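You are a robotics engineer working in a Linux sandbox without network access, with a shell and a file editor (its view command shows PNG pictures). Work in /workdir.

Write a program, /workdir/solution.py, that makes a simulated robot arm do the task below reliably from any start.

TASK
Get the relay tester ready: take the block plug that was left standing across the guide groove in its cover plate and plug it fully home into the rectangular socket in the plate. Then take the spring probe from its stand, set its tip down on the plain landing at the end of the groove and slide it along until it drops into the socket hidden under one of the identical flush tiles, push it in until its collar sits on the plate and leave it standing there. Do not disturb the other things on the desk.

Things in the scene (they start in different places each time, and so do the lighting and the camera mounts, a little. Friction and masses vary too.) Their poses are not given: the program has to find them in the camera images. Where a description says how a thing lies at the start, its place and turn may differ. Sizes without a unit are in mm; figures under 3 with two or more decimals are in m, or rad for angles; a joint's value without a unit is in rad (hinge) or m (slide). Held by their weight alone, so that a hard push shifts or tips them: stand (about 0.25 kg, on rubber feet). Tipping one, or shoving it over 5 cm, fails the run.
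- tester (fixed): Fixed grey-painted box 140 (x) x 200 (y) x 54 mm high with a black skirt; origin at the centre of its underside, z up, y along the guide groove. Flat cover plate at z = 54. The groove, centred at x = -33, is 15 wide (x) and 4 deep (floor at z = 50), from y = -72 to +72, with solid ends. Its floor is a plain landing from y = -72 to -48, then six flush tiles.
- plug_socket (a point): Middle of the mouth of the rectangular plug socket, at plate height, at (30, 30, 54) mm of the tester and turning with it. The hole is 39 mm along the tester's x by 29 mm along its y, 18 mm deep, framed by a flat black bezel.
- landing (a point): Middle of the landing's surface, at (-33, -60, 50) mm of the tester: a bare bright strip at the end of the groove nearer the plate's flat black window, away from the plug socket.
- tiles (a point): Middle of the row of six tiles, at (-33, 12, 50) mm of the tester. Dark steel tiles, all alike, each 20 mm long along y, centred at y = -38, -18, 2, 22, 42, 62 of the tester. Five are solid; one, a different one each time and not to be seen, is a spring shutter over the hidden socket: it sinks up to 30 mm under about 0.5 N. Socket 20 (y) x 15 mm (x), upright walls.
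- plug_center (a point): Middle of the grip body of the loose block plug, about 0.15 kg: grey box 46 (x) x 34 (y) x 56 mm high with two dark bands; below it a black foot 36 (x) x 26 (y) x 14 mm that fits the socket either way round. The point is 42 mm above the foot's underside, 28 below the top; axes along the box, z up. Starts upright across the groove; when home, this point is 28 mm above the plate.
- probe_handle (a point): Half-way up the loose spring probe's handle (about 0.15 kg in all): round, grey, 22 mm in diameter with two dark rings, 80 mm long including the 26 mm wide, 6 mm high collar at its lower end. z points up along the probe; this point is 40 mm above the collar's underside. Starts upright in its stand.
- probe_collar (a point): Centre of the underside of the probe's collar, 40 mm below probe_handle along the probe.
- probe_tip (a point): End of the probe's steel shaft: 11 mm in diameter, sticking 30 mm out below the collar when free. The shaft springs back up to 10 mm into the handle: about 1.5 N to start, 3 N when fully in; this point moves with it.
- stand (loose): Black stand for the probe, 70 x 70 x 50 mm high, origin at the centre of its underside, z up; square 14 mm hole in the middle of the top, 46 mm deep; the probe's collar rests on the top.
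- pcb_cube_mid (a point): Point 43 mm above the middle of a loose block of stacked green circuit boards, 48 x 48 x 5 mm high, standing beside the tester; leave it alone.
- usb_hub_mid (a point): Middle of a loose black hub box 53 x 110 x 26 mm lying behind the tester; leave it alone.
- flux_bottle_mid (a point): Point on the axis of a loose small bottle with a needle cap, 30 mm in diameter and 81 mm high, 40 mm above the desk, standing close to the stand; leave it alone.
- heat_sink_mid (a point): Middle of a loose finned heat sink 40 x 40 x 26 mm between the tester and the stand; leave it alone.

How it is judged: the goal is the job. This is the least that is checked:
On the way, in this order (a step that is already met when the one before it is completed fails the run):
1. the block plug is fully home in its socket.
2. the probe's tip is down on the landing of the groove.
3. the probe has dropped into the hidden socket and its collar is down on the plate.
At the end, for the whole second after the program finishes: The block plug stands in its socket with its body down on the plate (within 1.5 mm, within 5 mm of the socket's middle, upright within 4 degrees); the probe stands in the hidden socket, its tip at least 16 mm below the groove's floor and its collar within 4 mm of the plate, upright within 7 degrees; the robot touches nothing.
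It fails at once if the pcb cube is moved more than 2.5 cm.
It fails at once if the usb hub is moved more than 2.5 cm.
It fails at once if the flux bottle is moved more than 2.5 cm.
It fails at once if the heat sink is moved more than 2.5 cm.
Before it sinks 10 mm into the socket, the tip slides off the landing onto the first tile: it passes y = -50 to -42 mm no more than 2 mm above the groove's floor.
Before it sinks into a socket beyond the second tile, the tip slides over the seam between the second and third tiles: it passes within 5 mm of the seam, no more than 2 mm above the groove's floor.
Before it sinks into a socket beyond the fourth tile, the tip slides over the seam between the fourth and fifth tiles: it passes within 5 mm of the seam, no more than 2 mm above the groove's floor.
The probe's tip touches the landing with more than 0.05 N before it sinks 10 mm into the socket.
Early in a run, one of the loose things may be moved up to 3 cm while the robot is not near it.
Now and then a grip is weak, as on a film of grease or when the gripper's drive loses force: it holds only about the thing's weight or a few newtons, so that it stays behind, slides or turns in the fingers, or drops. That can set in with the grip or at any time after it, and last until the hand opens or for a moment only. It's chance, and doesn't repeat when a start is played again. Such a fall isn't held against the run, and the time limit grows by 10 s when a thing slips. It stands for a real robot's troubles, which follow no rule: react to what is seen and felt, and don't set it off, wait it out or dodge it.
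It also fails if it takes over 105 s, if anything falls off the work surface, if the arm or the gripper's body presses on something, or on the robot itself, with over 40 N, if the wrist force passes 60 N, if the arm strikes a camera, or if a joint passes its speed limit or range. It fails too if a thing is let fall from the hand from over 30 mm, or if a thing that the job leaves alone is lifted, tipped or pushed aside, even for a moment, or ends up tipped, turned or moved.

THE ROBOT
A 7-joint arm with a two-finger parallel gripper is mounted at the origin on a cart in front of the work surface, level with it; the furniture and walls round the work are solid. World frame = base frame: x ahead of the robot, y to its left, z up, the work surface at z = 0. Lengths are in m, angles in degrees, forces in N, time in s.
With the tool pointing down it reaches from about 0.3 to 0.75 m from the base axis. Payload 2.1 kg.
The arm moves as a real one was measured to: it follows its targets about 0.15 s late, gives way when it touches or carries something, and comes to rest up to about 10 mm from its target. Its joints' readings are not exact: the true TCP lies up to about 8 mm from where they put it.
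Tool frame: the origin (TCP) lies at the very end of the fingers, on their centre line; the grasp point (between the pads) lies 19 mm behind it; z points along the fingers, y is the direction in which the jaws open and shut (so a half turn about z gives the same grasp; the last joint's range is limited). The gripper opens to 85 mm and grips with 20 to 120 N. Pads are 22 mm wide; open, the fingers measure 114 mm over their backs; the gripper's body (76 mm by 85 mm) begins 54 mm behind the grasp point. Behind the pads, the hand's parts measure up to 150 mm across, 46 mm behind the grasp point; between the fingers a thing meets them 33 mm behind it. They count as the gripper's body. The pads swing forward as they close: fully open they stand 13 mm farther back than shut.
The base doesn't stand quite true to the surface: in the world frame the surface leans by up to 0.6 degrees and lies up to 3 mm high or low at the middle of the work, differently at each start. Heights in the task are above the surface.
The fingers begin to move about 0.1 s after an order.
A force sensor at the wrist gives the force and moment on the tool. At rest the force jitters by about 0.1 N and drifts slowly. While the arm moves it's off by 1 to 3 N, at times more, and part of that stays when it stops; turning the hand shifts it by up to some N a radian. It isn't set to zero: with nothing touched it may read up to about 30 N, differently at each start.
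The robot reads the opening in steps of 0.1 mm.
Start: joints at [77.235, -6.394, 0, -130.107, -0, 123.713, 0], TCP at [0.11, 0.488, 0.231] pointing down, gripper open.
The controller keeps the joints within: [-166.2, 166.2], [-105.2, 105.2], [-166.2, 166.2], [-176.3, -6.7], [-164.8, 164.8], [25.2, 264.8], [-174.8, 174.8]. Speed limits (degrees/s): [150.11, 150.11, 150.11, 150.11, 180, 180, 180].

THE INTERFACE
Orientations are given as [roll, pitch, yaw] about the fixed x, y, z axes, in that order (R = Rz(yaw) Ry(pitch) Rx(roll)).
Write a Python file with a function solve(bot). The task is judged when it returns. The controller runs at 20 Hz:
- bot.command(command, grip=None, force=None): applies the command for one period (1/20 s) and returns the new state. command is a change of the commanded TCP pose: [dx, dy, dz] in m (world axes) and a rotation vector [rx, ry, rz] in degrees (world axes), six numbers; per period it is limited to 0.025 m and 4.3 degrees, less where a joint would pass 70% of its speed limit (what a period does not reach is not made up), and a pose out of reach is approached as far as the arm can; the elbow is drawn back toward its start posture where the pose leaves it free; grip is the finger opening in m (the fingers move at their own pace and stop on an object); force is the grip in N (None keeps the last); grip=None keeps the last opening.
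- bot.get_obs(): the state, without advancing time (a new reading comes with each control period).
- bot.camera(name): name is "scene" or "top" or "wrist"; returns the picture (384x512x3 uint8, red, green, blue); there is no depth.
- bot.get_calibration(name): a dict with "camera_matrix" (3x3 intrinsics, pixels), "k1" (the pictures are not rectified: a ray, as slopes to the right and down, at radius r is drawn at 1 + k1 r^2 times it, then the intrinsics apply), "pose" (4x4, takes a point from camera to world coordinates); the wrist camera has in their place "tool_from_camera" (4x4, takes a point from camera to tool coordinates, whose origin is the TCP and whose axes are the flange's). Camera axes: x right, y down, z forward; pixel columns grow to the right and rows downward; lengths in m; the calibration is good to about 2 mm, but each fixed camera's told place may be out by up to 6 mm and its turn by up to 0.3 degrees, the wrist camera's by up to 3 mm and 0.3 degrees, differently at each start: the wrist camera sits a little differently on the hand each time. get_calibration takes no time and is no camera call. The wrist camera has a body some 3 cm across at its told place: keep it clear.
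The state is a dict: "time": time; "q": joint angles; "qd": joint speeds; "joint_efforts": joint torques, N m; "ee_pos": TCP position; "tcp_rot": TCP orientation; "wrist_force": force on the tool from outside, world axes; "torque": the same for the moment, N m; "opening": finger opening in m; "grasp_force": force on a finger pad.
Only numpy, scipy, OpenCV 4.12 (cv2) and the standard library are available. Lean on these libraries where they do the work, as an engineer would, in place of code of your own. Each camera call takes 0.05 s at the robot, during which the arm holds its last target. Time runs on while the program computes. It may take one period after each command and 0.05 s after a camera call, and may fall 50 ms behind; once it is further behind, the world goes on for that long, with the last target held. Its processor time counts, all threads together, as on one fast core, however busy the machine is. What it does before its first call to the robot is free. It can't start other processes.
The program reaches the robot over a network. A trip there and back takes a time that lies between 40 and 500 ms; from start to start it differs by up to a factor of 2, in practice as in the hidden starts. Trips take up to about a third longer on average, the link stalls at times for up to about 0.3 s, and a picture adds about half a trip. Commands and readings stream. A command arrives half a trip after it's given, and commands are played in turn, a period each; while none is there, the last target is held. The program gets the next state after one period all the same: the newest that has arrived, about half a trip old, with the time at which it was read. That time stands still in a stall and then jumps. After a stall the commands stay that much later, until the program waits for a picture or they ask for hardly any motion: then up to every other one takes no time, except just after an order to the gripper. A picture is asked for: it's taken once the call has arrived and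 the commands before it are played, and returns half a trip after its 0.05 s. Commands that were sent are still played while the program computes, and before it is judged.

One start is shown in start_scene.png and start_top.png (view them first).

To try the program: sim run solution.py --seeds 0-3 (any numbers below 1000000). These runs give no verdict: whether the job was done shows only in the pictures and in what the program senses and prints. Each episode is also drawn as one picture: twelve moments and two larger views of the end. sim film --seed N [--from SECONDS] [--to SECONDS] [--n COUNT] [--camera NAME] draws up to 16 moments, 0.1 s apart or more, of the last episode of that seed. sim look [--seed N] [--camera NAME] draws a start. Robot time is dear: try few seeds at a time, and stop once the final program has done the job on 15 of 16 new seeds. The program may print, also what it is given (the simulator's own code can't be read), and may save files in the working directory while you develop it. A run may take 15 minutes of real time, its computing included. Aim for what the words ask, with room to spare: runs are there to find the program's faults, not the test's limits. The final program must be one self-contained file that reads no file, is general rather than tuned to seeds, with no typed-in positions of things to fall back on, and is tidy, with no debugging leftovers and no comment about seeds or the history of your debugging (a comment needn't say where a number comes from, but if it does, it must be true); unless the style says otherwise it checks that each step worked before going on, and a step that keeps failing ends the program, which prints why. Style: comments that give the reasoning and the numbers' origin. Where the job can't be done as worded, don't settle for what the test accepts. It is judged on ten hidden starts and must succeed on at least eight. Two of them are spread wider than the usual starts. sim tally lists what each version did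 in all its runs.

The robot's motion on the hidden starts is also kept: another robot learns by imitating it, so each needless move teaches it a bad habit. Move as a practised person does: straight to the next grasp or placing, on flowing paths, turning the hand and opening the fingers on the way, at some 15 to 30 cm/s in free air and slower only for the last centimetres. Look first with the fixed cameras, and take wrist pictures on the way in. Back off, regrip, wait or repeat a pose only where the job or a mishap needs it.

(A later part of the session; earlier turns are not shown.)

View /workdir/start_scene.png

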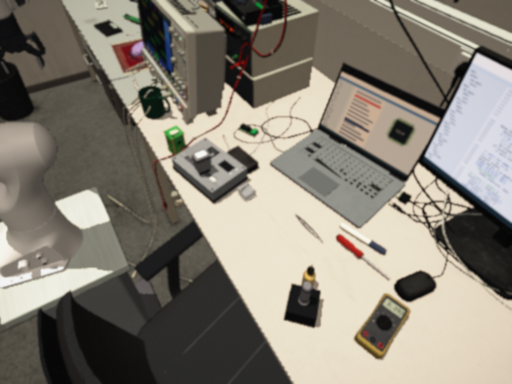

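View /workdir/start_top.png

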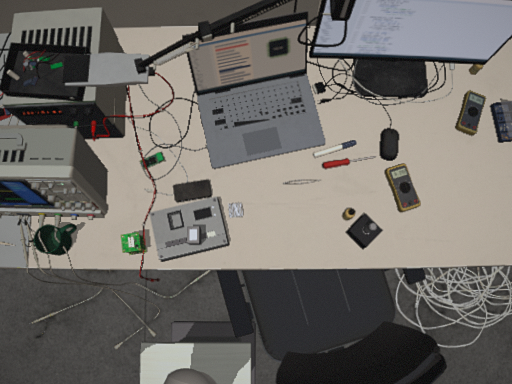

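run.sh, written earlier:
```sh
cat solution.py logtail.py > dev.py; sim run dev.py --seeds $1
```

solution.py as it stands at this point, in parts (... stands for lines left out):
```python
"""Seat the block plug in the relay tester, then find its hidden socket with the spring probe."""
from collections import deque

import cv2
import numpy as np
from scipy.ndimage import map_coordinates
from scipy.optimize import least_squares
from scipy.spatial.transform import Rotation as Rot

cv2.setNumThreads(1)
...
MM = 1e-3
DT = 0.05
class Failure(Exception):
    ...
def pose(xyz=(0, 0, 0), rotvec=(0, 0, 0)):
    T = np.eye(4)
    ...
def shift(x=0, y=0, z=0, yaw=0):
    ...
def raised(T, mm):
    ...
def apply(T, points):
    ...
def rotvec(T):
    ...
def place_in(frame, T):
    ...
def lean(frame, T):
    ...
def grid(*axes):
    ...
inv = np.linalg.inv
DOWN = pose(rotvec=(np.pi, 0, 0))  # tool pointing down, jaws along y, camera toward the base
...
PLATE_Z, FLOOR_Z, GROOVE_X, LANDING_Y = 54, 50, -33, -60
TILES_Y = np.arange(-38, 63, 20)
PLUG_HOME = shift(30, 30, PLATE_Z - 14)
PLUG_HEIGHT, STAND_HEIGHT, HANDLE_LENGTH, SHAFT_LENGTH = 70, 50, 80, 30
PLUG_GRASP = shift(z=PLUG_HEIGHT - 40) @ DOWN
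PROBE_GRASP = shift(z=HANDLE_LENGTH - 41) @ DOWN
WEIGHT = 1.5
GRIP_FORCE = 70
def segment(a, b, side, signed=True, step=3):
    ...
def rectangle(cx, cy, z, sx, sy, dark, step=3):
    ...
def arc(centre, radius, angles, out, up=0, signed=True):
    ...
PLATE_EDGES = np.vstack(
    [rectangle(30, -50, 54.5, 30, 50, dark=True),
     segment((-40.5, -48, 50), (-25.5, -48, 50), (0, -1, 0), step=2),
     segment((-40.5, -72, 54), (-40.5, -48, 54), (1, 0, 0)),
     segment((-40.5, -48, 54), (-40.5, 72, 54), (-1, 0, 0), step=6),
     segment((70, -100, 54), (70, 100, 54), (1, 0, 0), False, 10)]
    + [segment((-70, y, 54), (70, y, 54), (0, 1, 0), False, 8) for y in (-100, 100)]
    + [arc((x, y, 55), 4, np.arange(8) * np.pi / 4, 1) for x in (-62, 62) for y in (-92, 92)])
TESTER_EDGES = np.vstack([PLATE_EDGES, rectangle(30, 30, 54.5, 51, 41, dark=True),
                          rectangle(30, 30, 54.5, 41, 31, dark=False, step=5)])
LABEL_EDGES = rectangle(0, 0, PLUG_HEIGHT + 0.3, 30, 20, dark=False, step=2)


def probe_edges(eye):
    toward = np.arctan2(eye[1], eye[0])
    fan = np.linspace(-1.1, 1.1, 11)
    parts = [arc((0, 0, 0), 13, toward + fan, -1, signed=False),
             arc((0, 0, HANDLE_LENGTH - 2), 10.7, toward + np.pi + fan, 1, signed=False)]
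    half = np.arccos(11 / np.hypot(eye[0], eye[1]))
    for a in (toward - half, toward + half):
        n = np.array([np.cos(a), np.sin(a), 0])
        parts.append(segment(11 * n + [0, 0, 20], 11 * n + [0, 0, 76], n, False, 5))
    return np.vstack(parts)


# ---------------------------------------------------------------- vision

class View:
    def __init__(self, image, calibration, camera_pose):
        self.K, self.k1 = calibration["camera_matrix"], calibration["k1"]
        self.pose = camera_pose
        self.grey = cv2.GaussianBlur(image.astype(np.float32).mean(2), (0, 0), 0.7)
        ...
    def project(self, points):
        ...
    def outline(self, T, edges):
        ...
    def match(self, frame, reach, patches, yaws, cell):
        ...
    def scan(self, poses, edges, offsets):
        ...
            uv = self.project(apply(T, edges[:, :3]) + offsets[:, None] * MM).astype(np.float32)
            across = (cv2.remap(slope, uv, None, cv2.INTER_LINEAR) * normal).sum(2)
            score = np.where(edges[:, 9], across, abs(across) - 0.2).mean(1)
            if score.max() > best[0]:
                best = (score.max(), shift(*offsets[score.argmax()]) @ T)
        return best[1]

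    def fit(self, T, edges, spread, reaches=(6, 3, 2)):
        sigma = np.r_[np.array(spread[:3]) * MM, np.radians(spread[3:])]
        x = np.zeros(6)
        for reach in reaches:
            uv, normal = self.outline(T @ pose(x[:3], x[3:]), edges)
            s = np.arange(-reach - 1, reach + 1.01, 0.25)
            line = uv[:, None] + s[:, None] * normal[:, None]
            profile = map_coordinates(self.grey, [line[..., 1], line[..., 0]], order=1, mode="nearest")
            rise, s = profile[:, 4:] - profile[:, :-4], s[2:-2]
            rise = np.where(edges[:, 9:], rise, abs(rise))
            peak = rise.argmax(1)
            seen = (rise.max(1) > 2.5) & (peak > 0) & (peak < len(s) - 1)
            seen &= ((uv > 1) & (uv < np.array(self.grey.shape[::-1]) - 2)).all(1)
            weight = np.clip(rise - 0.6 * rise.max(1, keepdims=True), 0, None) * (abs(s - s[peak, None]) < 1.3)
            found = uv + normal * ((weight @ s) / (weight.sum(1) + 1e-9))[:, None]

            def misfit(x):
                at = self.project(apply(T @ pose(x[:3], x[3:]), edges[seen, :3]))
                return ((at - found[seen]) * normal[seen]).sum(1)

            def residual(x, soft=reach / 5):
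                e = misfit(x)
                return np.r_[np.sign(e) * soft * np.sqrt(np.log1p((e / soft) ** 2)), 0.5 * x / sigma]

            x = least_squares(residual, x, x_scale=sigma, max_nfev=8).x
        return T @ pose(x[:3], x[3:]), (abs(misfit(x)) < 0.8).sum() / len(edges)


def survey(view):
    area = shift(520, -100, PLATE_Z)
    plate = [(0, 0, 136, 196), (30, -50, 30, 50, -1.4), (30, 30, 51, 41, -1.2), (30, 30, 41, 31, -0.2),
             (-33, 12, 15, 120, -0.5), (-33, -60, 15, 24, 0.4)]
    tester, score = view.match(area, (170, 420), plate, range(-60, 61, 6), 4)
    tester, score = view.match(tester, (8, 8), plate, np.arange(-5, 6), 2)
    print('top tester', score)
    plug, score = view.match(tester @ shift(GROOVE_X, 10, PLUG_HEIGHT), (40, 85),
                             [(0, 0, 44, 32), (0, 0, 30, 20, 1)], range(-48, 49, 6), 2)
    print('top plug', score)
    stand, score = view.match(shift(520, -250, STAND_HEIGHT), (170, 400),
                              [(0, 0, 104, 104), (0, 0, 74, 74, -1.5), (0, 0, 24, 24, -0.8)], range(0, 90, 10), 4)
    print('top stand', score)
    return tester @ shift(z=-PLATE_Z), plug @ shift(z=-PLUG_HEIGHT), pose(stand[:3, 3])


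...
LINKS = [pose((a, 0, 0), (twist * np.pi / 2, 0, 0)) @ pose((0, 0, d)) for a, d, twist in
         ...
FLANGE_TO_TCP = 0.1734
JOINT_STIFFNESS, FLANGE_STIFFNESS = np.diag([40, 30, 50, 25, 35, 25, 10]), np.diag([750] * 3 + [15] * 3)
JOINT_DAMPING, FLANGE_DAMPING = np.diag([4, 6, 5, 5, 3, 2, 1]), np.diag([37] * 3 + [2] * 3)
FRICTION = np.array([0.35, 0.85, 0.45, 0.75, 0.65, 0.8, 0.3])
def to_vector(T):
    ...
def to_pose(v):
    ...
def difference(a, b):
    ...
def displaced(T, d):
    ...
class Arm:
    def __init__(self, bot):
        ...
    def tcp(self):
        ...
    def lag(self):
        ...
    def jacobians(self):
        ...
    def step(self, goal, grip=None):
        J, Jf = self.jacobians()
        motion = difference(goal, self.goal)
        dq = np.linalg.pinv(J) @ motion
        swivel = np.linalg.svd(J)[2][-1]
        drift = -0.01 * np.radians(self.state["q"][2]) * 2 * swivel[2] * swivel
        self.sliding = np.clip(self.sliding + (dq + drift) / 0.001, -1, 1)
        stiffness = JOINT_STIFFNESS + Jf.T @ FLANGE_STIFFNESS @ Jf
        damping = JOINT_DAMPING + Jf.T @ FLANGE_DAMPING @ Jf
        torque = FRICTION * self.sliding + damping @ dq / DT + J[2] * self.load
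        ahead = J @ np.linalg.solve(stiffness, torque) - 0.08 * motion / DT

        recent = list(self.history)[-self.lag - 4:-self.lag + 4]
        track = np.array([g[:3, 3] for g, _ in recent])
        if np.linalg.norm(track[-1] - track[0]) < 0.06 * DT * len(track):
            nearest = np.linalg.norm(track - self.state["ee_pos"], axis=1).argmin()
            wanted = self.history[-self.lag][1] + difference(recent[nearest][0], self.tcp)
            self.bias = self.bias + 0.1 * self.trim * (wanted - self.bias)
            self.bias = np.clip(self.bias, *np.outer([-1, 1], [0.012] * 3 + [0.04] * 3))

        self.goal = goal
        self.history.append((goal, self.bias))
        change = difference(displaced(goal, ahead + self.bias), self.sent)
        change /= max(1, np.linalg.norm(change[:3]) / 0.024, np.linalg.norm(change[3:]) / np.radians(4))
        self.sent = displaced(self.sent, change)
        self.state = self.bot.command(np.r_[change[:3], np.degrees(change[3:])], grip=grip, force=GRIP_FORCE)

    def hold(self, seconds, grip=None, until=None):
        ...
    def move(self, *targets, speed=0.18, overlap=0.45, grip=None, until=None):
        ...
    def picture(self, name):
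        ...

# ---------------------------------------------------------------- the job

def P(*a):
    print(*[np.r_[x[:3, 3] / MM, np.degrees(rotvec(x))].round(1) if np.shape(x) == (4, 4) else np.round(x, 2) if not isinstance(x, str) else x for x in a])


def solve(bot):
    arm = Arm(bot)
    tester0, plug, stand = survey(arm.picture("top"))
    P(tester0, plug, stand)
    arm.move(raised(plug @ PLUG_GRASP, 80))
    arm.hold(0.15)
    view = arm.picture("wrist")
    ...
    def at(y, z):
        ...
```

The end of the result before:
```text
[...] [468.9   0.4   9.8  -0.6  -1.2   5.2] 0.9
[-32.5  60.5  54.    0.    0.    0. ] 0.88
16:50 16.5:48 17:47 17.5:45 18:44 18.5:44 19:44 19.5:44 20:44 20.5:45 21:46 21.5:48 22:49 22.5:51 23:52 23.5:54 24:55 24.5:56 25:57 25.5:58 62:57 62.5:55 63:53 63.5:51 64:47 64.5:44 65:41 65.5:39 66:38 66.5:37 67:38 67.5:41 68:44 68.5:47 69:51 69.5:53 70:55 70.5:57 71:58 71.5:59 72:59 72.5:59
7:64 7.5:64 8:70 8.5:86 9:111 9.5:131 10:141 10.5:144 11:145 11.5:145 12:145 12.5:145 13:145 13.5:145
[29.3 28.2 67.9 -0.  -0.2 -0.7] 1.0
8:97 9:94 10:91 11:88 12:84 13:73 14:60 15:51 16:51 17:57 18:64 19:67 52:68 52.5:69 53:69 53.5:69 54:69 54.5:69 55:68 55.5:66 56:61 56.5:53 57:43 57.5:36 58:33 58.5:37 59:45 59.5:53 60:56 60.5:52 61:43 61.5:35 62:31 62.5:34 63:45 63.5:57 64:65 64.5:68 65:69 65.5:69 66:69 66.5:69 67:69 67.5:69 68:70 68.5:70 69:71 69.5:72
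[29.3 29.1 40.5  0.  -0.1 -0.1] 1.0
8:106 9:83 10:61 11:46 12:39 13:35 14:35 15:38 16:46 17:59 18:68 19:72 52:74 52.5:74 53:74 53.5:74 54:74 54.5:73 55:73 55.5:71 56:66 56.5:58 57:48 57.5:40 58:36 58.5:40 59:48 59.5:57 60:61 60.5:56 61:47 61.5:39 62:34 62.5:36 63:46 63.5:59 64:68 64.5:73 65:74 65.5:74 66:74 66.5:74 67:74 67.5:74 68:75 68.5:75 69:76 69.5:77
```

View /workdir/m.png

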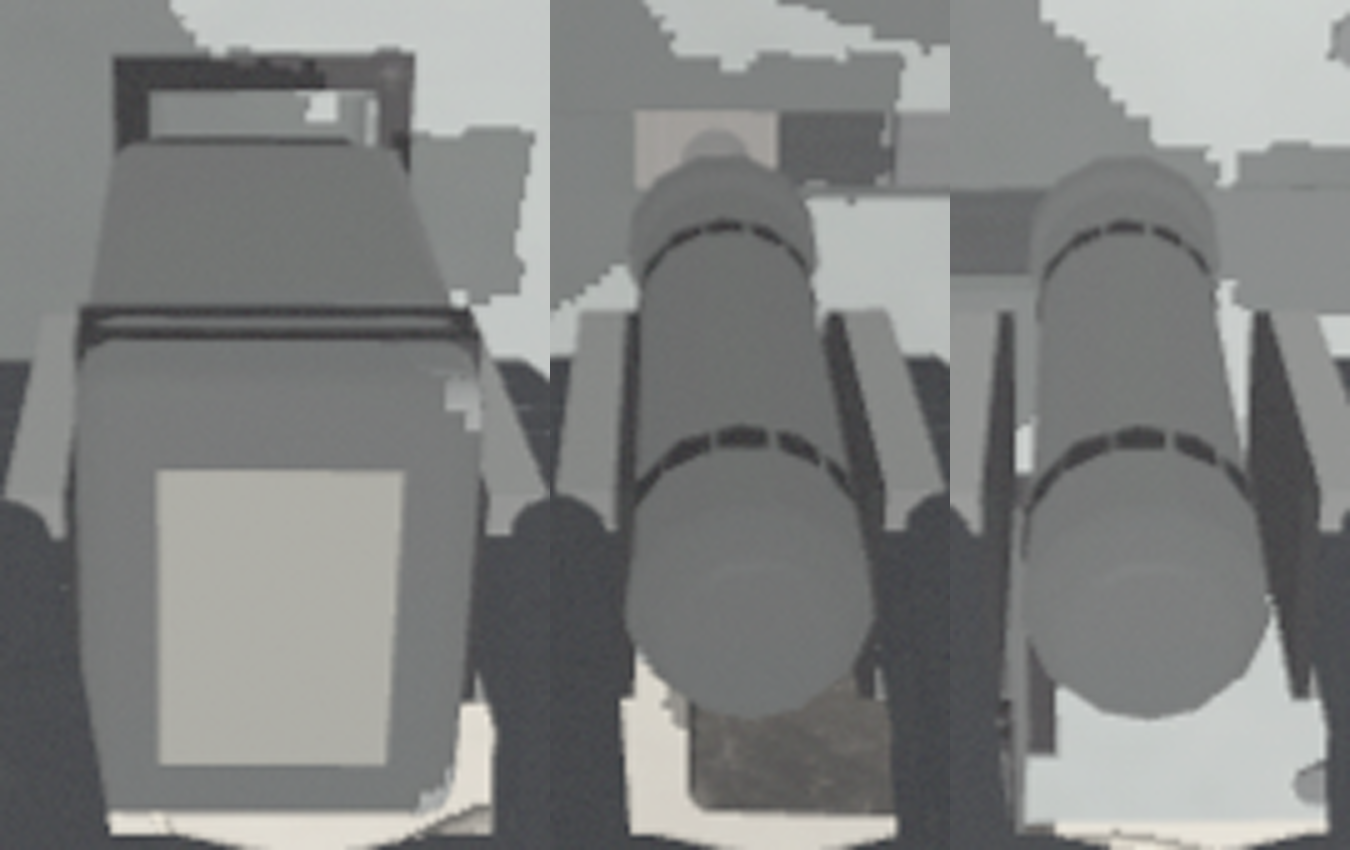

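```bash
cd /workdir; cat > ed.py <<'E'
s=open('solution.py').read()
a=s.index('def probe_edges');b=s.index('# ---------------------------------------------------------------- vision')
s=s[:a]+'''def plug_edges(eye):
    parts = [LABEL_EDGES]
    for n, distance, half in [((1, 0), 23, 13), ((-1, 0), 23, 13), ((0, 1), 17, 19), ((0, -1), 17, 19)]:
        n, t, up = np.array([*n, 0]), np.array([-n[1], n[0], 0]), np.array([0, 0, 1])

        def across(z, side, signed):
            middle = n * distance + up * z
            return segment(middle - half * t, middle + half * t, side, signed, 4)

        if eye @ n > distance + 20:
            parts += [across(56.8, -up, True), across(63.2, up, True), across(14.5, up, False)]
        elif eye @ n < distance:
            parts.append(across(68, n, False))
    return np.vstack(parts)


def probe_edges(eye, tip=False):
    toward = np.arctan2(eye[1], eye[0])
    fan = np.linspace(-1.0, 1.0, 11)
    parts = [arc((0, 0, 0), 13, toward + fan, -1, signed=False),
             arc((0, 0, 75.5), 11, toward + np.pi + fan, 1, signed=False)]
    parts += [arc((0, 0, z + 1.8 * up), 11, toward + fan[1:-1], 0, up) for z in (19, 66) for up in (-1, 1)]
    half = np.arccos(11 / max(np.hypot(eye[0], eye[1]), 12))
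    for a in (toward - half, toward + half):
        n = np.array([np.cos(a), np.sin(a), 0])
        parts.append(segment(11 * n + [0, 0, 20], 11 * n + [0, 0, 76], n, False, 6))
    if tip:
        parts.append(arc((0, 0, 0.5 - SHAFT_LENGTH), 5.5, toward + 0.8 * fan[1:-1], 1, signed=False))
    return np.vstack(parts)


def free_probe_edges(eye):
    return probe_edges(eye, tip=True)


'''+s[b:]
a=s.index('    def scan(');b=s.index('    def fit(')
s=s[:a]+'''    @cached_property
    def slope(self):
        smooth = cv2.GaussianBlur(self.log, (0, 0), 1.2)
        slope = np.dstack([cv2.Sobel(smooth, -1, 1, 0), cv2.Sobel(smooth, -1, 0, 1)]) / 8
        return slope / (np.linalg.norm(slope, axis=2, keepdims=True) + 0.03)

    def search(self, poses, model, offsets, spread, keep=3):
        found = []
        for T in poses:
            edges = model(place_in(T, self.pose))[::2]
            normal = self.outline(T, edges)[1]
            uv = self.project(apply(T, edges[:, :3]) + offsets[:, None] * MM).astype(np.float32)
            across = (cv2.remap(self.slope, uv, None, cv2.INTER_LINEAR) * normal).sum(2)
            score = np.where(edges[:, 9], across, abs(across) - 0.2).mean(1)
            for _ in range(keep):
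                best = offsets[score.argmax()]
                found.append((score.max(), shift(*best) @ T))
                score[np.linalg.norm(offsets - best, axis=1) < 5] = -1
        found.sort(key=lambda f: -f[0])
        return max((self.fit(T, model, spread, (5, 3, 2)) for _, T in found[:keep]), key=lambda f: f[1])

'''+s[b:]
s=s.replace('def fit(self, T, edges, spread,','def fit(self, T, model, spread,')
s=s.replace('''        for reach in reaches:
''','''        for reach in reaches:
            edges = model(place_in(T @ pose(x[:3], x[3:]), self.pose))
''')
s=s.replace('from collections import deque\n','from collections import deque\nfrom functools import cached_property\n')
s=s.replace('- 0.08 * motion','- 0.1 * motion')
s=s[:s.index('def solve(bot)')]+'''EVERY_AXIS, NO_AXIS = np.ones(6), np.zeros(6)
PLUG_OPENING, PROBE_OPENING = 0.058, 0.050
ATTEMPTS = 4
SEEN = 0.5


class Job:
    def __init__(self, bot):
        self.arm = Arm(bot)
        self.tester, plug, stand = survey(self.arm.picture("top"))
        self.plug, self.stand = inv(self.tester) @ plug, inv(self.tester) @ stand
        self.tester_seen = False

    def look(self):
        self.arm.hold(0.15)
        return self.arm.picture("wrist")

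    def look_at_tester(self, edges=PLATE_EDGES):
        view = self.look()
        tester, quality = view.fit(self.tester, lambda eye: edges, (5, 5, 5, 0.5, 0.5, 1))
        if quality < 0.4 or not self.tester_seen:
            span = np.arange(-27, 28, 3)
            tester, quality = view.search([self.tester], lambda eye: edges, grid(span, span, np.arange(-12, 13, 6)),
                                          (10, 10, 10, 1, 1, 5), keep=2)
        P('tester', self.arm.state['time'], tester, quality)
        if quality < 0.3:
            raise Failure("the wrist camera does not find the tester")
        self.tester, self.tester_seen = tester, True
        return view

    def empty_handed(self):
        return self.arm.state["opening"] < 0.012

    def grasp(self, hand, opening):
        arm = self.arm
        arm.trim = EVERY_AXIS
        arm.move(hand @ shift(z=-45), hand, overlap=0.8, grip=opening)
        arm.trim = NO_AXIS
        arm.hold(0.05)
        arm.hold(0.4, grip=0.0)
        arm.load, arm.trim = WEIGHT, EVERY_AXIS

    def release(self, opening):
        self.arm.load = 0
        self.arm.hold(0.15, grip=opening)
        self.arm.trim = EVERY_AXIS

    def in_hand(self, view, held, model):
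        hand = view.pose @ inv(self.arm.mount)
        thing, quality = view.fit(hand @ held, model, (3, 3, 4, 0.3, 1, 1), (10, 5, 3, 2))
        P('  in hand', inv(hand @ held) @ thing, quality)
        if quality < 0.65:
            pivot = shift(z=-19)
            turned = [hand @ pivot @ pose(rotvec=(0, a, 0)) @ inv(pivot) @ held for a in np.radians(range(-30, 31, 6))]
            offsets = grid(np.arange(-14, 15, 2), np.arange(-4, 5, 2), np.arange(-12, 41, 3)) @ hand[:3, :3].T
            thing, quality = max((thing, quality), view.search(turned, model, offsets, (5, 3, 5, 0.5, 5, 1)),
                                 key=lambda f: f[1])
            P('  in hand, searched', inv(hand @ held) @ thing, quality)
        return inv(hand) @ thing if quality > SEEN and not self.empty_handed() else None

    # ---- plug

    def find_plug(self, view, reach):
        xs, ys = (np.arange(-r, r + 1, 2) for r in reach)
        guess = self.tester @ self.plug
        plug, quality = view.search([guess @ shift(yaw=a) for a in range(-45, 46, 9)], plug_edges,
                                    grid(xs, ys, [0]), (10, 10, 0.5, 0.2, 0.2, 20))
        P('plug', inv(self.tester) @ plug, quality)
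        if quality < SEEN:
            raise Failure("the plug is not standing on the plate")
        return plug

    def plug_is_home(self, plug):
        home = self.tester @ PLUG_HOME
        P('plug vs home', inv(home) @ plug)
        return np.all(abs(place_in(home, plug)) < (4, 4, 2)) and lean(home, plug) < 3

    def insert_plug(self):
        arm = self.arm
        held = inv(PLUG_GRASP)
        above = raised(self.tester @ PLUG_HOME @ inv(held), 22)
        arm.move(raised(arm.goal, 14), raised(above, 4), above, overlap=0.6)
        held = self.in_hand(self.look_at_tester(), held, plug_edges)
        for _ in range(3):
            if held is None:
                return False
            home = self.tester @ PLUG_HOME @ inv(held)
            arm.trim = np.array([1, 1, 0, 1, 1, 1])
            arm.move(raised(home, 18), raised(home, 1), raised(home, -4), speed=0.025)
            view = self.look_at_tester()
            held = self.in_hand(view, held, plug_edges)
            if held is not None and self.plug_is_home(view.pose @ inv(arm.mount) @ held):
                self.centre_camera(held[1, 3])
                return True
        return False

    def centre_camera(self, offset):
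        self.tester = displaced(self.tester, np.r_[-offset * self.arm.goal[:3, 1], 0, 0, 0])
        self.arm.mount[1, 3] -= offset

    def seat_plug(self):
        arm = self.arm
        arm.move(raised(self.tester @ self.plug @ PLUG_GRASP, 80))
        plug = self.find_plug(self.look_at_tester(TESTER_EDGES), (40, 40))
        for _ in range(ATTEMPTS):
            self.grasp(plug @ PLUG_GRASP, PLUG_OPENING)
            seated = self.insert_plug()
            self.release(PLUG_OPENING)
            if seated:
                return
            self.plug = shift(0, 10, PLATE_Z)
            arm.move(raised(arm.goal, 60), raised(self.tester @ self.plug @ PLUG_GRASP, 110), grip=0.085)
            plug = self.find_plug(self.look_at_tester(TESTER_EDGES), (70, 90))
        raise Failure("the plug would not go home")

    # ---- probe

    def fetch_probe(self):
        arm = self.arm
        probe = self.tester @ pose(self.stand[:3, 3])
        above = raised(probe @ PROBE_GRASP, 75)
        arm.move(raised(arm.goal, max(0, (above[2, 3] - arm.goal[2, 3]) / MM - 10)), above, overlap=0.55,
                 grip=PLUG_OPENING)
        span = np.arange(-44, 45, 2)
        probe, quality = self.look().search([probe], probe_edges, grid(span, span, [0]), (10, 10, 2, 0.2, 0.2, 0.01))
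        P('probe', arm.state['time'], inv(above @ shift(z=75) @ inv(PROBE_GRASP)) @ probe, quality)
        if quality < SEEN:
            raise Failure("the probe is not in its stand")
        self.stand = inv(self.tester) @ probe
        self.grasp(probe @ PROBE_GRASP, PROBE_OPENING)

    def tip_at(self, y, z):
        return self.tester @ shift(GROOVE_X, y, z + SHAFT_LENGTH) @ inv(self.held)

    def tip(self):
        return place_in(self.tester, self.arm.tcp @ self.held @ shift(z=-SHAFT_LENGTH))

    def force(self):
        return self.arm.state["wrist_force"] @ self.tester[:3, :3] - self.free_force

    def touch_landing(self):
        arm = self.arm
        self.held = self.in_hand(self.look_at_tester(), self.held, free_probe_edges)
        if self.held is None:
            return False
        self.free_force = arm.state["wrist_force"] @ self.tester[:3, :3]
        arm.move(self.tip_at(LANDING_Y, FLOOR_Z + 8), self.tip_at(LANDING_Y, FLOOR_Z - 7), speed=0.025)
        arm.load = WEIGHT - 2.5
        ok = arm.hold(2, until=lambda: self.force()[2] > 1 and abs(self.tip()[0] - GROOVE_X) < 1.5
                      and self.tip()[2] < FLOOR_Z - 1)
        P('landed', arm.state['time'], self.tip(), self.force())
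        return ok

    def slide(self, y):
        arm = self.arm
        arm.trim = np.array([1, 0, 1, 1, 1, 1])
        forces, speed = [], 0
        while y < TILES_Y[-1] + 25 and not self.empty_handed():
            speed = min(speed + 7, 28)
            y += speed * DT
            arm.step(self.tip_at(y, FLOOR_Z - 7))
            forces.append(self.force())
            tip = self.tip()[1]
            if len(forces) > 8 and tip > TILES_Y[0] - 7:
                change = np.array(forces[-2:]) - np.median(forces[-24:-4], axis=0)
                if change[:, 2].max() < -1.3 or change[:, 1].max() < -3.5:
                    P('drop', arm.state['time'], self.tip(), np.median(forces[-24:-4], axis=0), change[-1])
                    return TILES_Y[abs(TILES_Y - tip).argmin()]
        return None

    def probe_is_home(self, probe, y):
        home = self.tester @ shift(GROOVE_X, y, PLATE_Z)
        P('probe vs home', inv(home) @ probe)
        return np.all(abs(place_in(home, probe)) < (5, 8, 3)) and lean(home, probe) < 6

    def push_in(self, y):
        arm = self.arm
        arm.trim = np.array([1, 0, 0, 1, 1, 1])
        arm.load = WEIGHT
        home = self.tip_at(y, PLATE_Z - SHAFT_LENGTH)
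        arm.move(self.tip_at(y, FLOOR_Z - 9), raised(home, 1), raised(home, -4), speed=0.035)
        view = self.look_at_tester()
        self.held = self.in_hand(view, self.held, probe_edges)
        return self.held is not None and self.probe_is_home(view.pose @ inv(arm.mount) @ self.held, y)

    def seat_probe(self):
        arm = self.arm
        for _ in range(ATTEMPTS):
            self.fetch_probe()
            self.held = inv(PROBE_GRASP)
            hover = self.tip_at(LANDING_Y, FLOOR_Z + 14)
            if arm.move(raised(arm.goal, 90), raised(hover, 41), hover, overlap=0.4, until=self.empty_handed):
                print('lost')
                self.release(PROBE_OPENING)
                continue
            if not self.touch_landing():
                raise Failure('landing')
            y = self.slide(LANDING_Y)
            if y is None or not self.push_in(y):
                raise Failure('push')
            self.release(PROBE_OPENING)
            arm.move(raised(arm.goal, 70))
            probe, quality = self.look_at_tester().fit(self.tester @ shift(GROOVE_X, y, PLATE_Z), probe_edges,
                                                       (3, 5, 2, 2, 2, 0.01), (10, 5, 3, 2))
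            P(quality)
            if quality > SEEN and self.probe_is_home(probe, y):
                return
            raise Failure('final')


def solve(bot):
    try:
        job = Job(bot)
        job.seat_plug()
        job.seat_probe()
        print("Done: plug and probe are home.")
    except Failure as reason:
        print("Stopped:", reason)
'''
s=s.replace("    print('top tester', score)\n","").replace("    print('top plug', score)\n","").replace("    print('top stand', score)\n","")
open('solution.py','w').write(s)
E
python3 ed.py; sed -i "/B().camera('wrist')/d" logtail.py; bash run.sh 1-4
```

```text
seed 1: ran (27.36 s, 0.69 s of it while the program computed)
  peaks (forces smoothed over 0.04 s; joint_speed as a share of its limit): {'wrist_N': 8.15, 'joint_speed': 0.33}
  printed:
    tester 3.87 [479.1  84.7   6.   -0.4  -1.   14.7] 0.74
    plug [-32.5  14.2  54.1   0.    0.    3.9] 0.93
    tester 7.08 [477.7  86.2   5.   -0.3  -0.7  14.9] 0.9
      in hand [-1.6 -2.8  4.3  0.   0.4 -0.7] 0.88
    tester 8.76 [477.3  86.8   5.1  -0.4  -0.6  15. ] 0.77
      in hand [ 0.6  0.  -0.3 -0.  -0.3  0. ] 0.85
    plug vs home [ 0.3 -1.1  0.3  0.1 -0.5 -0.4]
    probe 13.34 [ -2.3 -15.4  -0.6  -0.1   0.   -0. ] 0.75
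    tester 19.14 [478.8  86.2   4.   -0.5  -0.6  14.8] 0.47
      in hand [-0.  -0.1  3.8 -0.   0.5  0. ] 0.75
    landed 20.26 [-33.57 -60.33  47.74] [0.04 0.37 2.03]
    drop 24.3 [-34.27  41.62  42.39] [ 0.12 -0.36  3.05] [ 0.54  0.31 -2.91]
    tester 25.82 [476.8  88.5   5.5  -0.3  -0.7  15. ] 0.55
      in hand [-0.8 -0.   2.2  0.  -0.5  0. ] 0.63
      in hand, searched [ 2.7  0.3 -7.  -0.   1.4  0. ] 0.75
    probe vs home [ 4.8 -2.3 -6.3 -0.1  1.2 -0.5]
    Stopped: push
    d/r_471268.pkl
seed 2: ran (24.96 s, 0.63 s of it while the program computed)
  peaks (forces smoothed over 0.04 s; joint_speed as a share of its limit): {'wrist_N': 8.96, 'joint_speed': 0.31}
  printed:
    tester 4.47 [497.6 -54.1   4.9   0.2  -1.1 -14.9] 0.76
    plug [-32.2  35.9  54.1   0.    0.   -3.8] 0.78
    tester 7.64 [497.2 -52.1   4.    0.2  -1.2 -14.7] 0.86
      in hand [-1.2 -0.6  4.2 -0.1  0.2 -0.5] 0.85
    tester 9.29 [497.1 -52.1   4.1   0.2  -1.1 -14.6] 0.8
      in hand [ 0.2 -0.1 -0.  -0.1 -0.1 -0.2] 0.79
    plug vs home [-0.2 -0.4  0.4  0.  -0.2 -0.2]
    probe 12.16 [10.4 -4.9 -1.2 -0.1 -0.1  0. ] 0.71
    tester 16.43 [498.6 -55.6   4.6  -0.3  -1.1 -14.9] 0.5
      in hand [-1.5  0.1  4.6  0.   0.2 -0. ] 0.72
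    landed 17.58 [-33.73 -57.87  48.8 ] [0.06 0.36 1.4 ]
    drop 20.34 [-33.41   1.29  41.9 ] [ 0.03 -0.74  2.69] [ 0.23  0.29 -1.32]
    tester 22.01 [497.5 -52.9   4.5  -0.   -1.3 -14.6] 0.5
      in hand [-0.7 -0.1  1.7 -0.  -0.4 -0. ] 0.72
    probe vs home [ 2.5 -1.4  2.2 -0.4 -0.6 -0.7]
    tester 23.51 [497.4 -54.3   4.2   0.1  -1.1 -14.8] 0.78
    0.74
    probe vs home [ 2.6 -1.3 -0.1 -0.3  0.3  0. ]
    Done: plug and probe are home.
    d/r_471268.pkl
seed 3: ran (23.77 s, 0.61 s of it while the program computed)
  peaks (forces smoothed over 0.04 s; joint_speed as a share of its limit): {'wrist_N': 12.28, 'joint_speed': 0.26}
  printed:
    tester 4.62 [467.5 -40.4   2.9  -0.5  -1.6   2.1] 0.84
    plug [-31.3 -25.3  54.1  -0.   -0.1  -7.1] 0.84
    tester 7.96 [466.7 -37.3   2.8  -0.5  -1.6   2.2] 0.89
      in hand [-0.9 -0.8  4.2 -0.   0.3 -0.7] 0.86
    tester 9.61 [466.5 -36.7   2.7  -0.4  -1.5   2.2] 0.77
      in hand [ 0.1 -0.1 -0.1 -0.1 -0.1 -0. ] 0.83
    plug vs home [-0.5 -1.   0.4 -0.1 -0.2 -0.2]
    probe 12.71 [ 3.2 -8.7 -0.9 -0.1  0.  -0. ] 0.95
    tester 17.03 [468.  -39.8   2.2  -0.6  -1.6   2.1] 0.49
      in hand [-2.  -0.   0.8 -0.   0.3 -0. ] 0.73
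    landed 18.12 [-33.28 -59.6   47.76] [-0.55 -0.55  2.12]
    drop 19.29 [-33.76 -37.59  41.29] [ 0.06 -0.7   2.75] [ 0.26  0.33 -3.08]
    tester 20.82 [467.  -38.    2.3  -0.6  -1.7   2.2] 0.41
      in hand [-0.  -0.1  0.2 -0.1 -0.1 -0. ] 0.78
    probe vs home [ 2.  -0.2  2.7 -0.1 -0.4 -0.3]
    tester 22.32 [466.4 -39.8   2.3  -0.7  -1.5   2.1] 0.75
    0.8
    probe vs home [ 2.3  0.3 -0.3  0.4  0.3 -0. ]
    Done: plug and probe are home.
    d/r_471268.pkl
seed 4: ran (30.52 s, 0.62 s of it while the program computed)
  peaks (forces smoothed over 0.04 s; joint_speed as a share of its limit): {'wrist_N': 6.78, 'joint_speed': 0.24}
  printed:
    tester 4.55 [475.1  51.    5.1  -0.5  -0.9  -4.3] 0.82
    plug [-32.1   2.8  53.9  -0.   -0.   14.9] 0.95
    tester 8.02 [474.2  54.4   4.8  -0.5  -0.7  -4.2] 0.9
      in hand [-0.8 -0.8  4.5 -0.   0.5 -0.1] 0.74
    tester 9.91 [473.8  54.7   4.7  -0.5  -0.8  -4.1] 0.75
      in hand [-2.  -0.   0.  -0.   1.5  0.1] 0.75
    plug vs home [-2.7 -1.1  0.1  0.1  1.5 -0.2]
    probe 13.92 [  5.6 -12.   -3.   -0.2  -0.1   0. ] 0.75
    tester 19.3 [475.6  52.3   5.2  -0.9  -0.8  -4.2] 0.46
      in hand [-0.4  0.2  3.5  0.   0.7 -0. ] 0.74
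    landed 20.56 [-33.95 -60.58  46.61] [-0.32 -0.37  1.21]
    drop 25.44 [-33.56  60.95  42.44] [-0.03 -0.5   2.44] [-0.16  0.75 -2.44]
    tester 27.22 [473.6  55.2   5.3  -0.5  -0.7  -4.1] 0.59
      in hand [-1.6 -0.3  4.2 -0.  -0.8 -0. ] 0.72
    probe vs home [ 2.1 -2.6  2.2 -0.4 -1.2 -0.6]
    tester 28.98 [473.7  53.3   5.5  -0.6  -0.8  -4.2] 0.87
    0.83
    probe vs home [ 2.5 -2.1 -0.2  0.2  0.2 -0. ]
    Done: plug and probe are home.
    d/r_471268.pkl
seed 1 drawn, picture: /workdir/pics/film_7_1.png
seed 2 drawn, picture: /workdir/pics/film_7_2.png
seed 3 drawn, picture: /workdir/pics/film_7_3.png
seed 4 drawn, picture: /workdir/pics/film_7_4.png
4 run
```

```bash
cd /workdir; mv d/r_471268.pkl d/seed4.pkl; sed -i "s/n='d\/r_%d.pkl'%(.*);print/n='d\/r_%d.pkl'%(abs(L[0][0]['wrist_force'][0])*1e5);print/" logtail.py; grep r_ logtail.py
cat > tv.py <<'E'
from solution import *
import pickle
np.set_printoptions(linewidth=220,precision=2)
def tcp(o): return pose(o['ee_pos'],Rot.from_euler('xyz',o['tcp_rot'],degrees=True).as_rotvec())
def V(p):
    n,im,o,c,_=p;v=View(im,c,tcp(o)@c['tool_from_camera'] if n=='wrist' else c['pose']);v.im=im;v.hand=tcp(o);return v
def ov(v,items,c,w=100,h=160,f=5):
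    u=v.project(c[:3,3]);x,y=int(u[0]-w/2),int(u[1]-h/2)
    im=cv2.warpAffine((255*(v.im/255.)**.6).astype('u1'),np.array([[f,0,-x*f],[0,f,-y*f]],float),(w*f,h*f),flags=cv2.INTER_CUBIC)[:,:,::-1].copy()
    for T,m in items:
        for p in v.outline(T,m(place_in(T,v.pose)))[0]: cv2.circle(im,(int((p[0]-x)*f),int((p[1]-y)*f)),1,(0,0,255),-1)
    return im
E
cat > t2.py <<'E'
from tv import *
L,PP=pickle.load(open('d/seed4.pkl','rb'));vs=[V(p) for p in PP]
T0=pose([.474,.054,.005],np.radians([-.5,-.8,-4.2]));pe=lambda e:PLATE_EDGES
o=[]
for k in (2,3,5,6,7):
    v=vs[k];T,q=v.fit(T0,pe,(5,5,5,1,1,1))
    if k<4: m=plug_edges;X,q=v.fit(v.hand@inv(PLUG_GRASP)@shift(z=4),m,(3,3,4,.3,1,1),(10,5,3,2))
    elif k==5: m=free_probe_edges;X,q=v.fit(v.hand@inv(PROBE_GRASP)@shift(z=4),m,(3,3,4,.3,1,1),(10,5,3,2))
    else: m=probe_edges;X,q=v.fit(T@shift(-33,60,54),m,(3,3,.1,.1,.1,.1),(10,5,3,2))
    P(inv(T)@X,q);o.append(ov(v,[(X,m),(T,pe)],X@shift(z=48)))
v=vs[4];X,q=v.search([v.hand@shift(z=75)@inv(PROBE_GRASP)],probe_edges,grid(range(-30,30,2),range(-30,30,2),[0]),(10,10,2,.2,.2,.01));o.append(ov(v,[(X,probe_edges)],X@shift(z=40)))
cv2.imwrite('m.png',np.vstack([np.hstack(o[:3]),np.hstack(o[3:])]))
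E
python3 t2.py
```

View /workdir/m.png

```text
        n='d/r_%d.pkl'%(abs(L[0][0]['wrist_force'][0])*1e5);print(n)
[32.  24.2 68.5 -0.2  0.2  0.5] 0.73
[27.3 28.9 40.1  0.1  1.5 -0.2] 0.75
[-36.1 -58.3  97.    1.1   0.6   0. ] 0.75
[-30.6  60.1  54.   -0.   -0.1   0. ] 0.66
[-30.4  59.7  54.    0.    0.    0. ] 0.83
```

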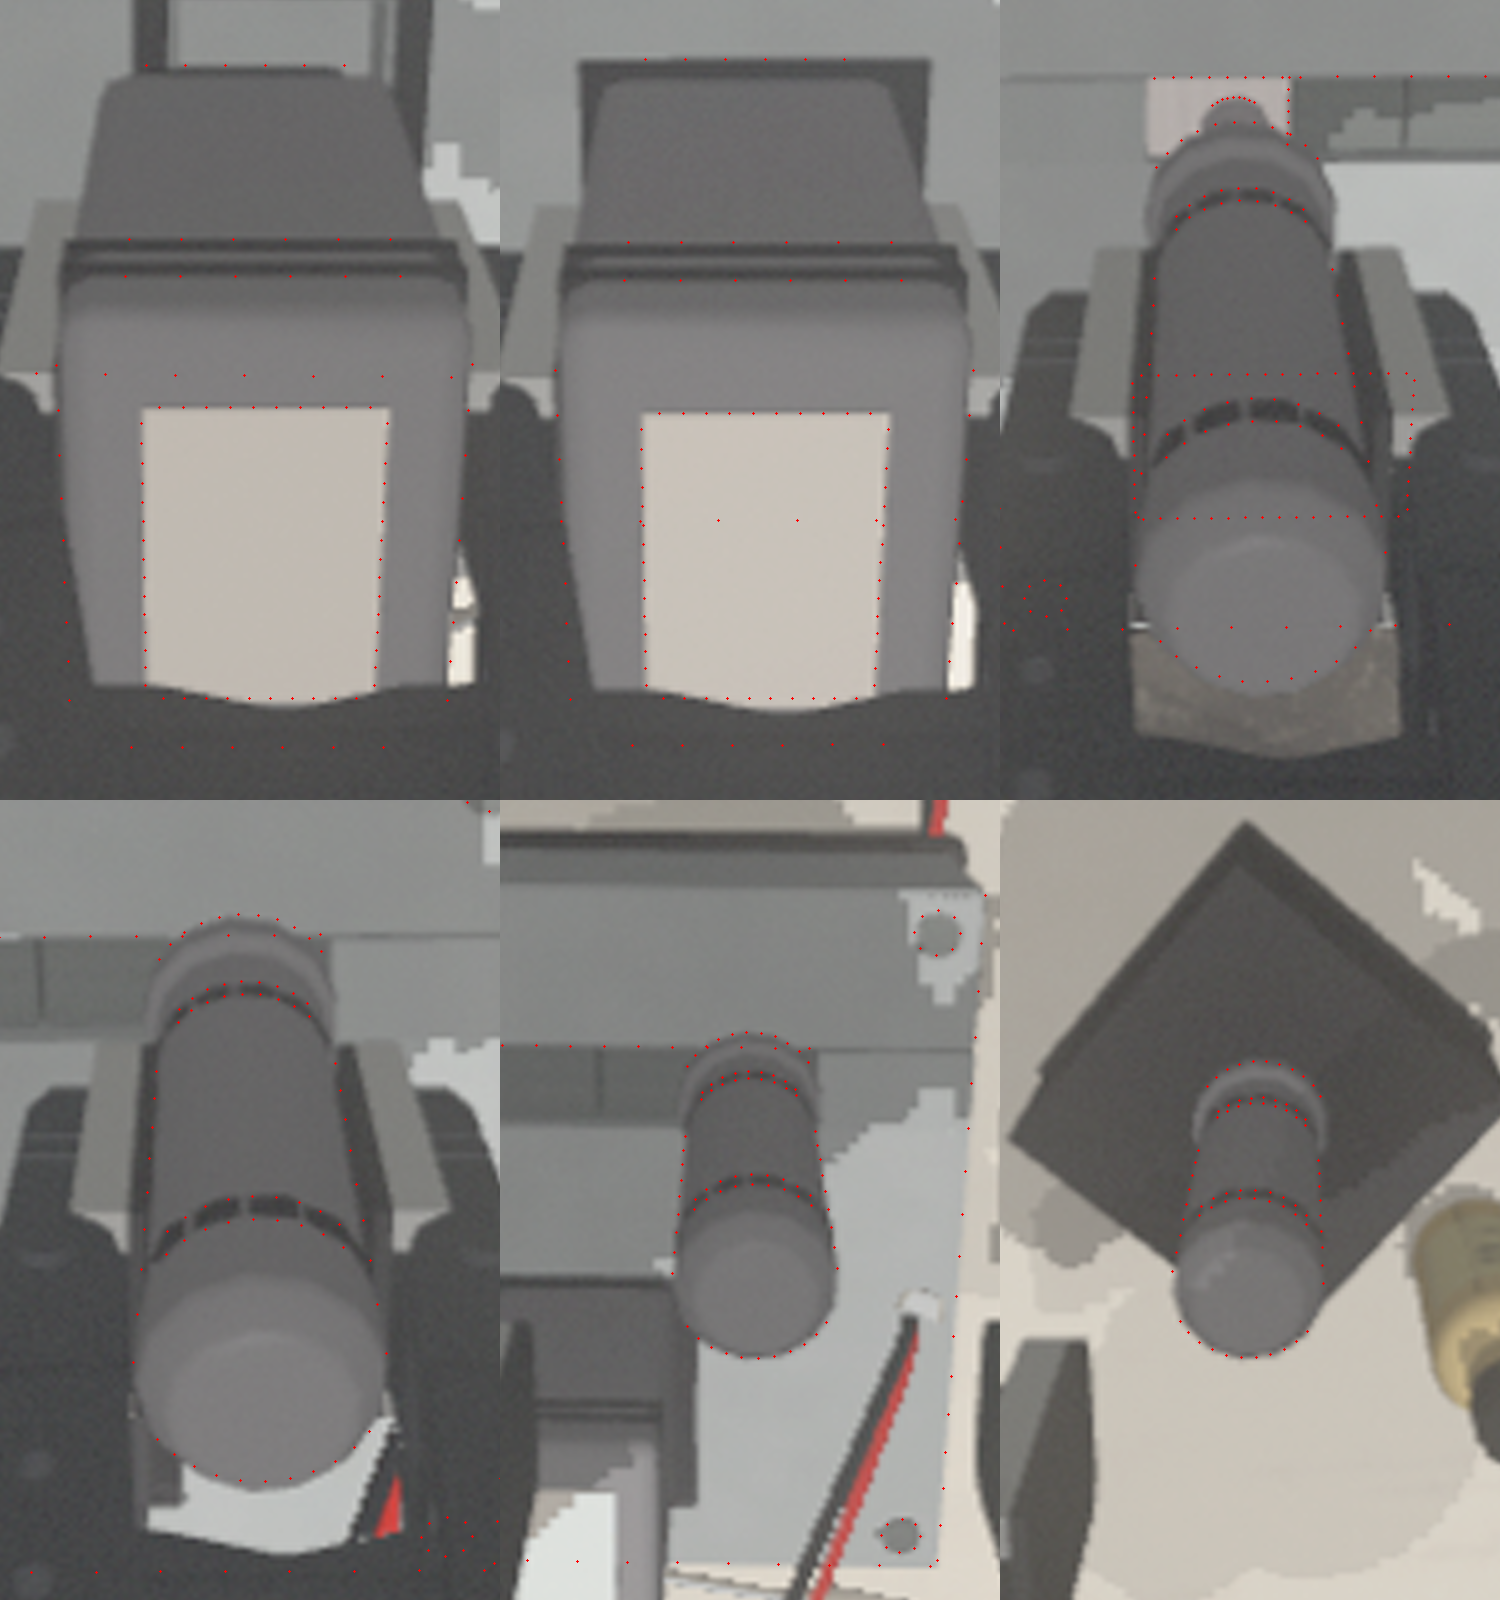

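```bash
cd /workdir; cat > extra.py <<'E'

_sp=Job.seat_probe
def sp(self):
    try: _sp(self)
    except Failure as e: print(e);self.release(.05);self.arm.move(raised(self.arm.goal,70))
    g=self.arm.goal
    self.arm.move(raised(g,10),grip=.085)
    for d in [(0,110,-5),(0,-110,-5),(-70,-60,-5),(90,0,-5)]:
        self.arm.move(shift(*d)@g);self.arm.hold(.3);self.arm.picture('wrist')
Job.seat_probe=sp
E
cat solution.py extra.py logtail.py > dev.py; sim run dev.py --seeds 7
```

```text
seed 7: ran (33.13 s, 0.53 s of it while the program computed)
  peaks (forces smoothed over 0.04 s; joint_speed as a share of its limit): {'wrist_N': 8.99, 'joint_speed': 0.3}
  printed:
    tester 4.84 [463.8 -81.4   6.7   0.2  -1.5  -9.9] 0.83
    plug [-32.6 -43.3  54.2  -0.   -0.    6.6] 0.99
    tester 8.18 [462.7 -78.5   6.4   0.   -1.4  -9.9] 0.85
      in hand [-0.5 -1.7  4.2 -0.   0.1  0. ] 0.9
    tester 9.84 [462.5 -77.9   6.4   0.1  -1.3  -9.8] 0.77
      in hand [ 0.8 -0.  -0.3 -0.  -0.4  0. ] 0.85
    plug vs home [ 0.4 -1.   0.2 -0.  -0.6 -0.3]
    probe 12.93 [ 2.2 -8.5 -1.5 -0.1  0.   0. ] 0.8
    tester 17.23 [463.7 -79.6   6.4  -0.   -1.2  -9.9] 0.47
      in hand [-1.6  0.   4.  -0.1  0.1  0. ] 0.76
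    landed 18.33 [-33.64 -60.34  47.91] [-0.58 -0.18  1.64]
    drop 21.69 [-33.43  21.69  41.97] [ 0.17 -0.66  2.93] [ 0.07  0.55 -2.73]
    tester 23.2 [463.  -76.9   7.2   0.2  -1.5  -9.8] 0.48
      in hand [-1.2 -0.4  3.5  0.  -0.8  0. ] 0.71
    probe vs home [ 0.5  0.   3.6 -0.  -0.8 -0.5]
    push
    Done: plug and probe are home.
    d/r_208920.pkl
seed 7 drawn, picture: /workdir/pics/film_8_7.png
1 run
```

```bash
cd /workdir; cat > t3.py <<'E'
from tv import *
L,PP=pickle.load(open('d/r_208920.pkl','rb'));vs=[V(p) for p in PP]
T0=pose([.463,-.078,.007],np.radians([0,-1.4,-9.8]));pe=lambda e:PLATE_EDGES
o=[];sp=np.arange(-9,10,3)
for k in (5,6,7,8,9,10):
    v=vs[k];T,q=v.search([T0],pe,grid(sp,sp,sp),(5,5,5,1,1,1));P(T,q)
    m=probe_edges;X,q=v.fit(T@shift(-33,22,54),m,(3,3,.1,.1,.1,.1),(5,3,2))
    if k==5:m=free_probe_edges;X,q=v.fit(v.hand@inv(PROBE_GRASP)@shift(z=4),m,(3,3,4,.3,1,1),(10,5,3,2))
    P('   ',inv(T)@X,q);o.append(ov(v,[(X,m),(T@PLUG_HOME,plug_edges)],X@shift(z=42),w=125,h=160,f=4))
cv2.imwrite('m.png',np.vstack([np.hstack(o[:3]),np.hstack(o[3:])]))
E
python3 t3.py
```

View /workdir/m.png

```text
[463.4 -81.3   6.6  -0.1  -1.2  -9.9] 0.47
    [-37.2 -60.3  97.   -0.4   0.2   0.5] 0.75
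[462.6 -78.7   7.1   0.2  -1.5  -9.7] 0.49
    [-31.2  22.4  54.   -0.   -0.   -0. ] 0.7
[462.  -79.3   8.4   0.2  -1.4 -10. ] 0.75
    [-31.4  22.1  54.   -0.1  -0.    0. ] 0.84
[462.6 -80.9   6.2  -0.2  -1.   -9.9] 0.83
    [-31.7  22.4  54.    0.1  -0.   -0. ] 0.92
[462.8 -82.    6.9  -0.1  -1.4  -9.9] 0.82
    [-31.2  22.6  54.    0.   -0.   -0. ] 0.57
[462.7 -79.5   6.6  -0.1  -1.2 -10. ] 0.84
    [-31.1  22.1  54.    0.   -0.1   0. ] 0.36
```

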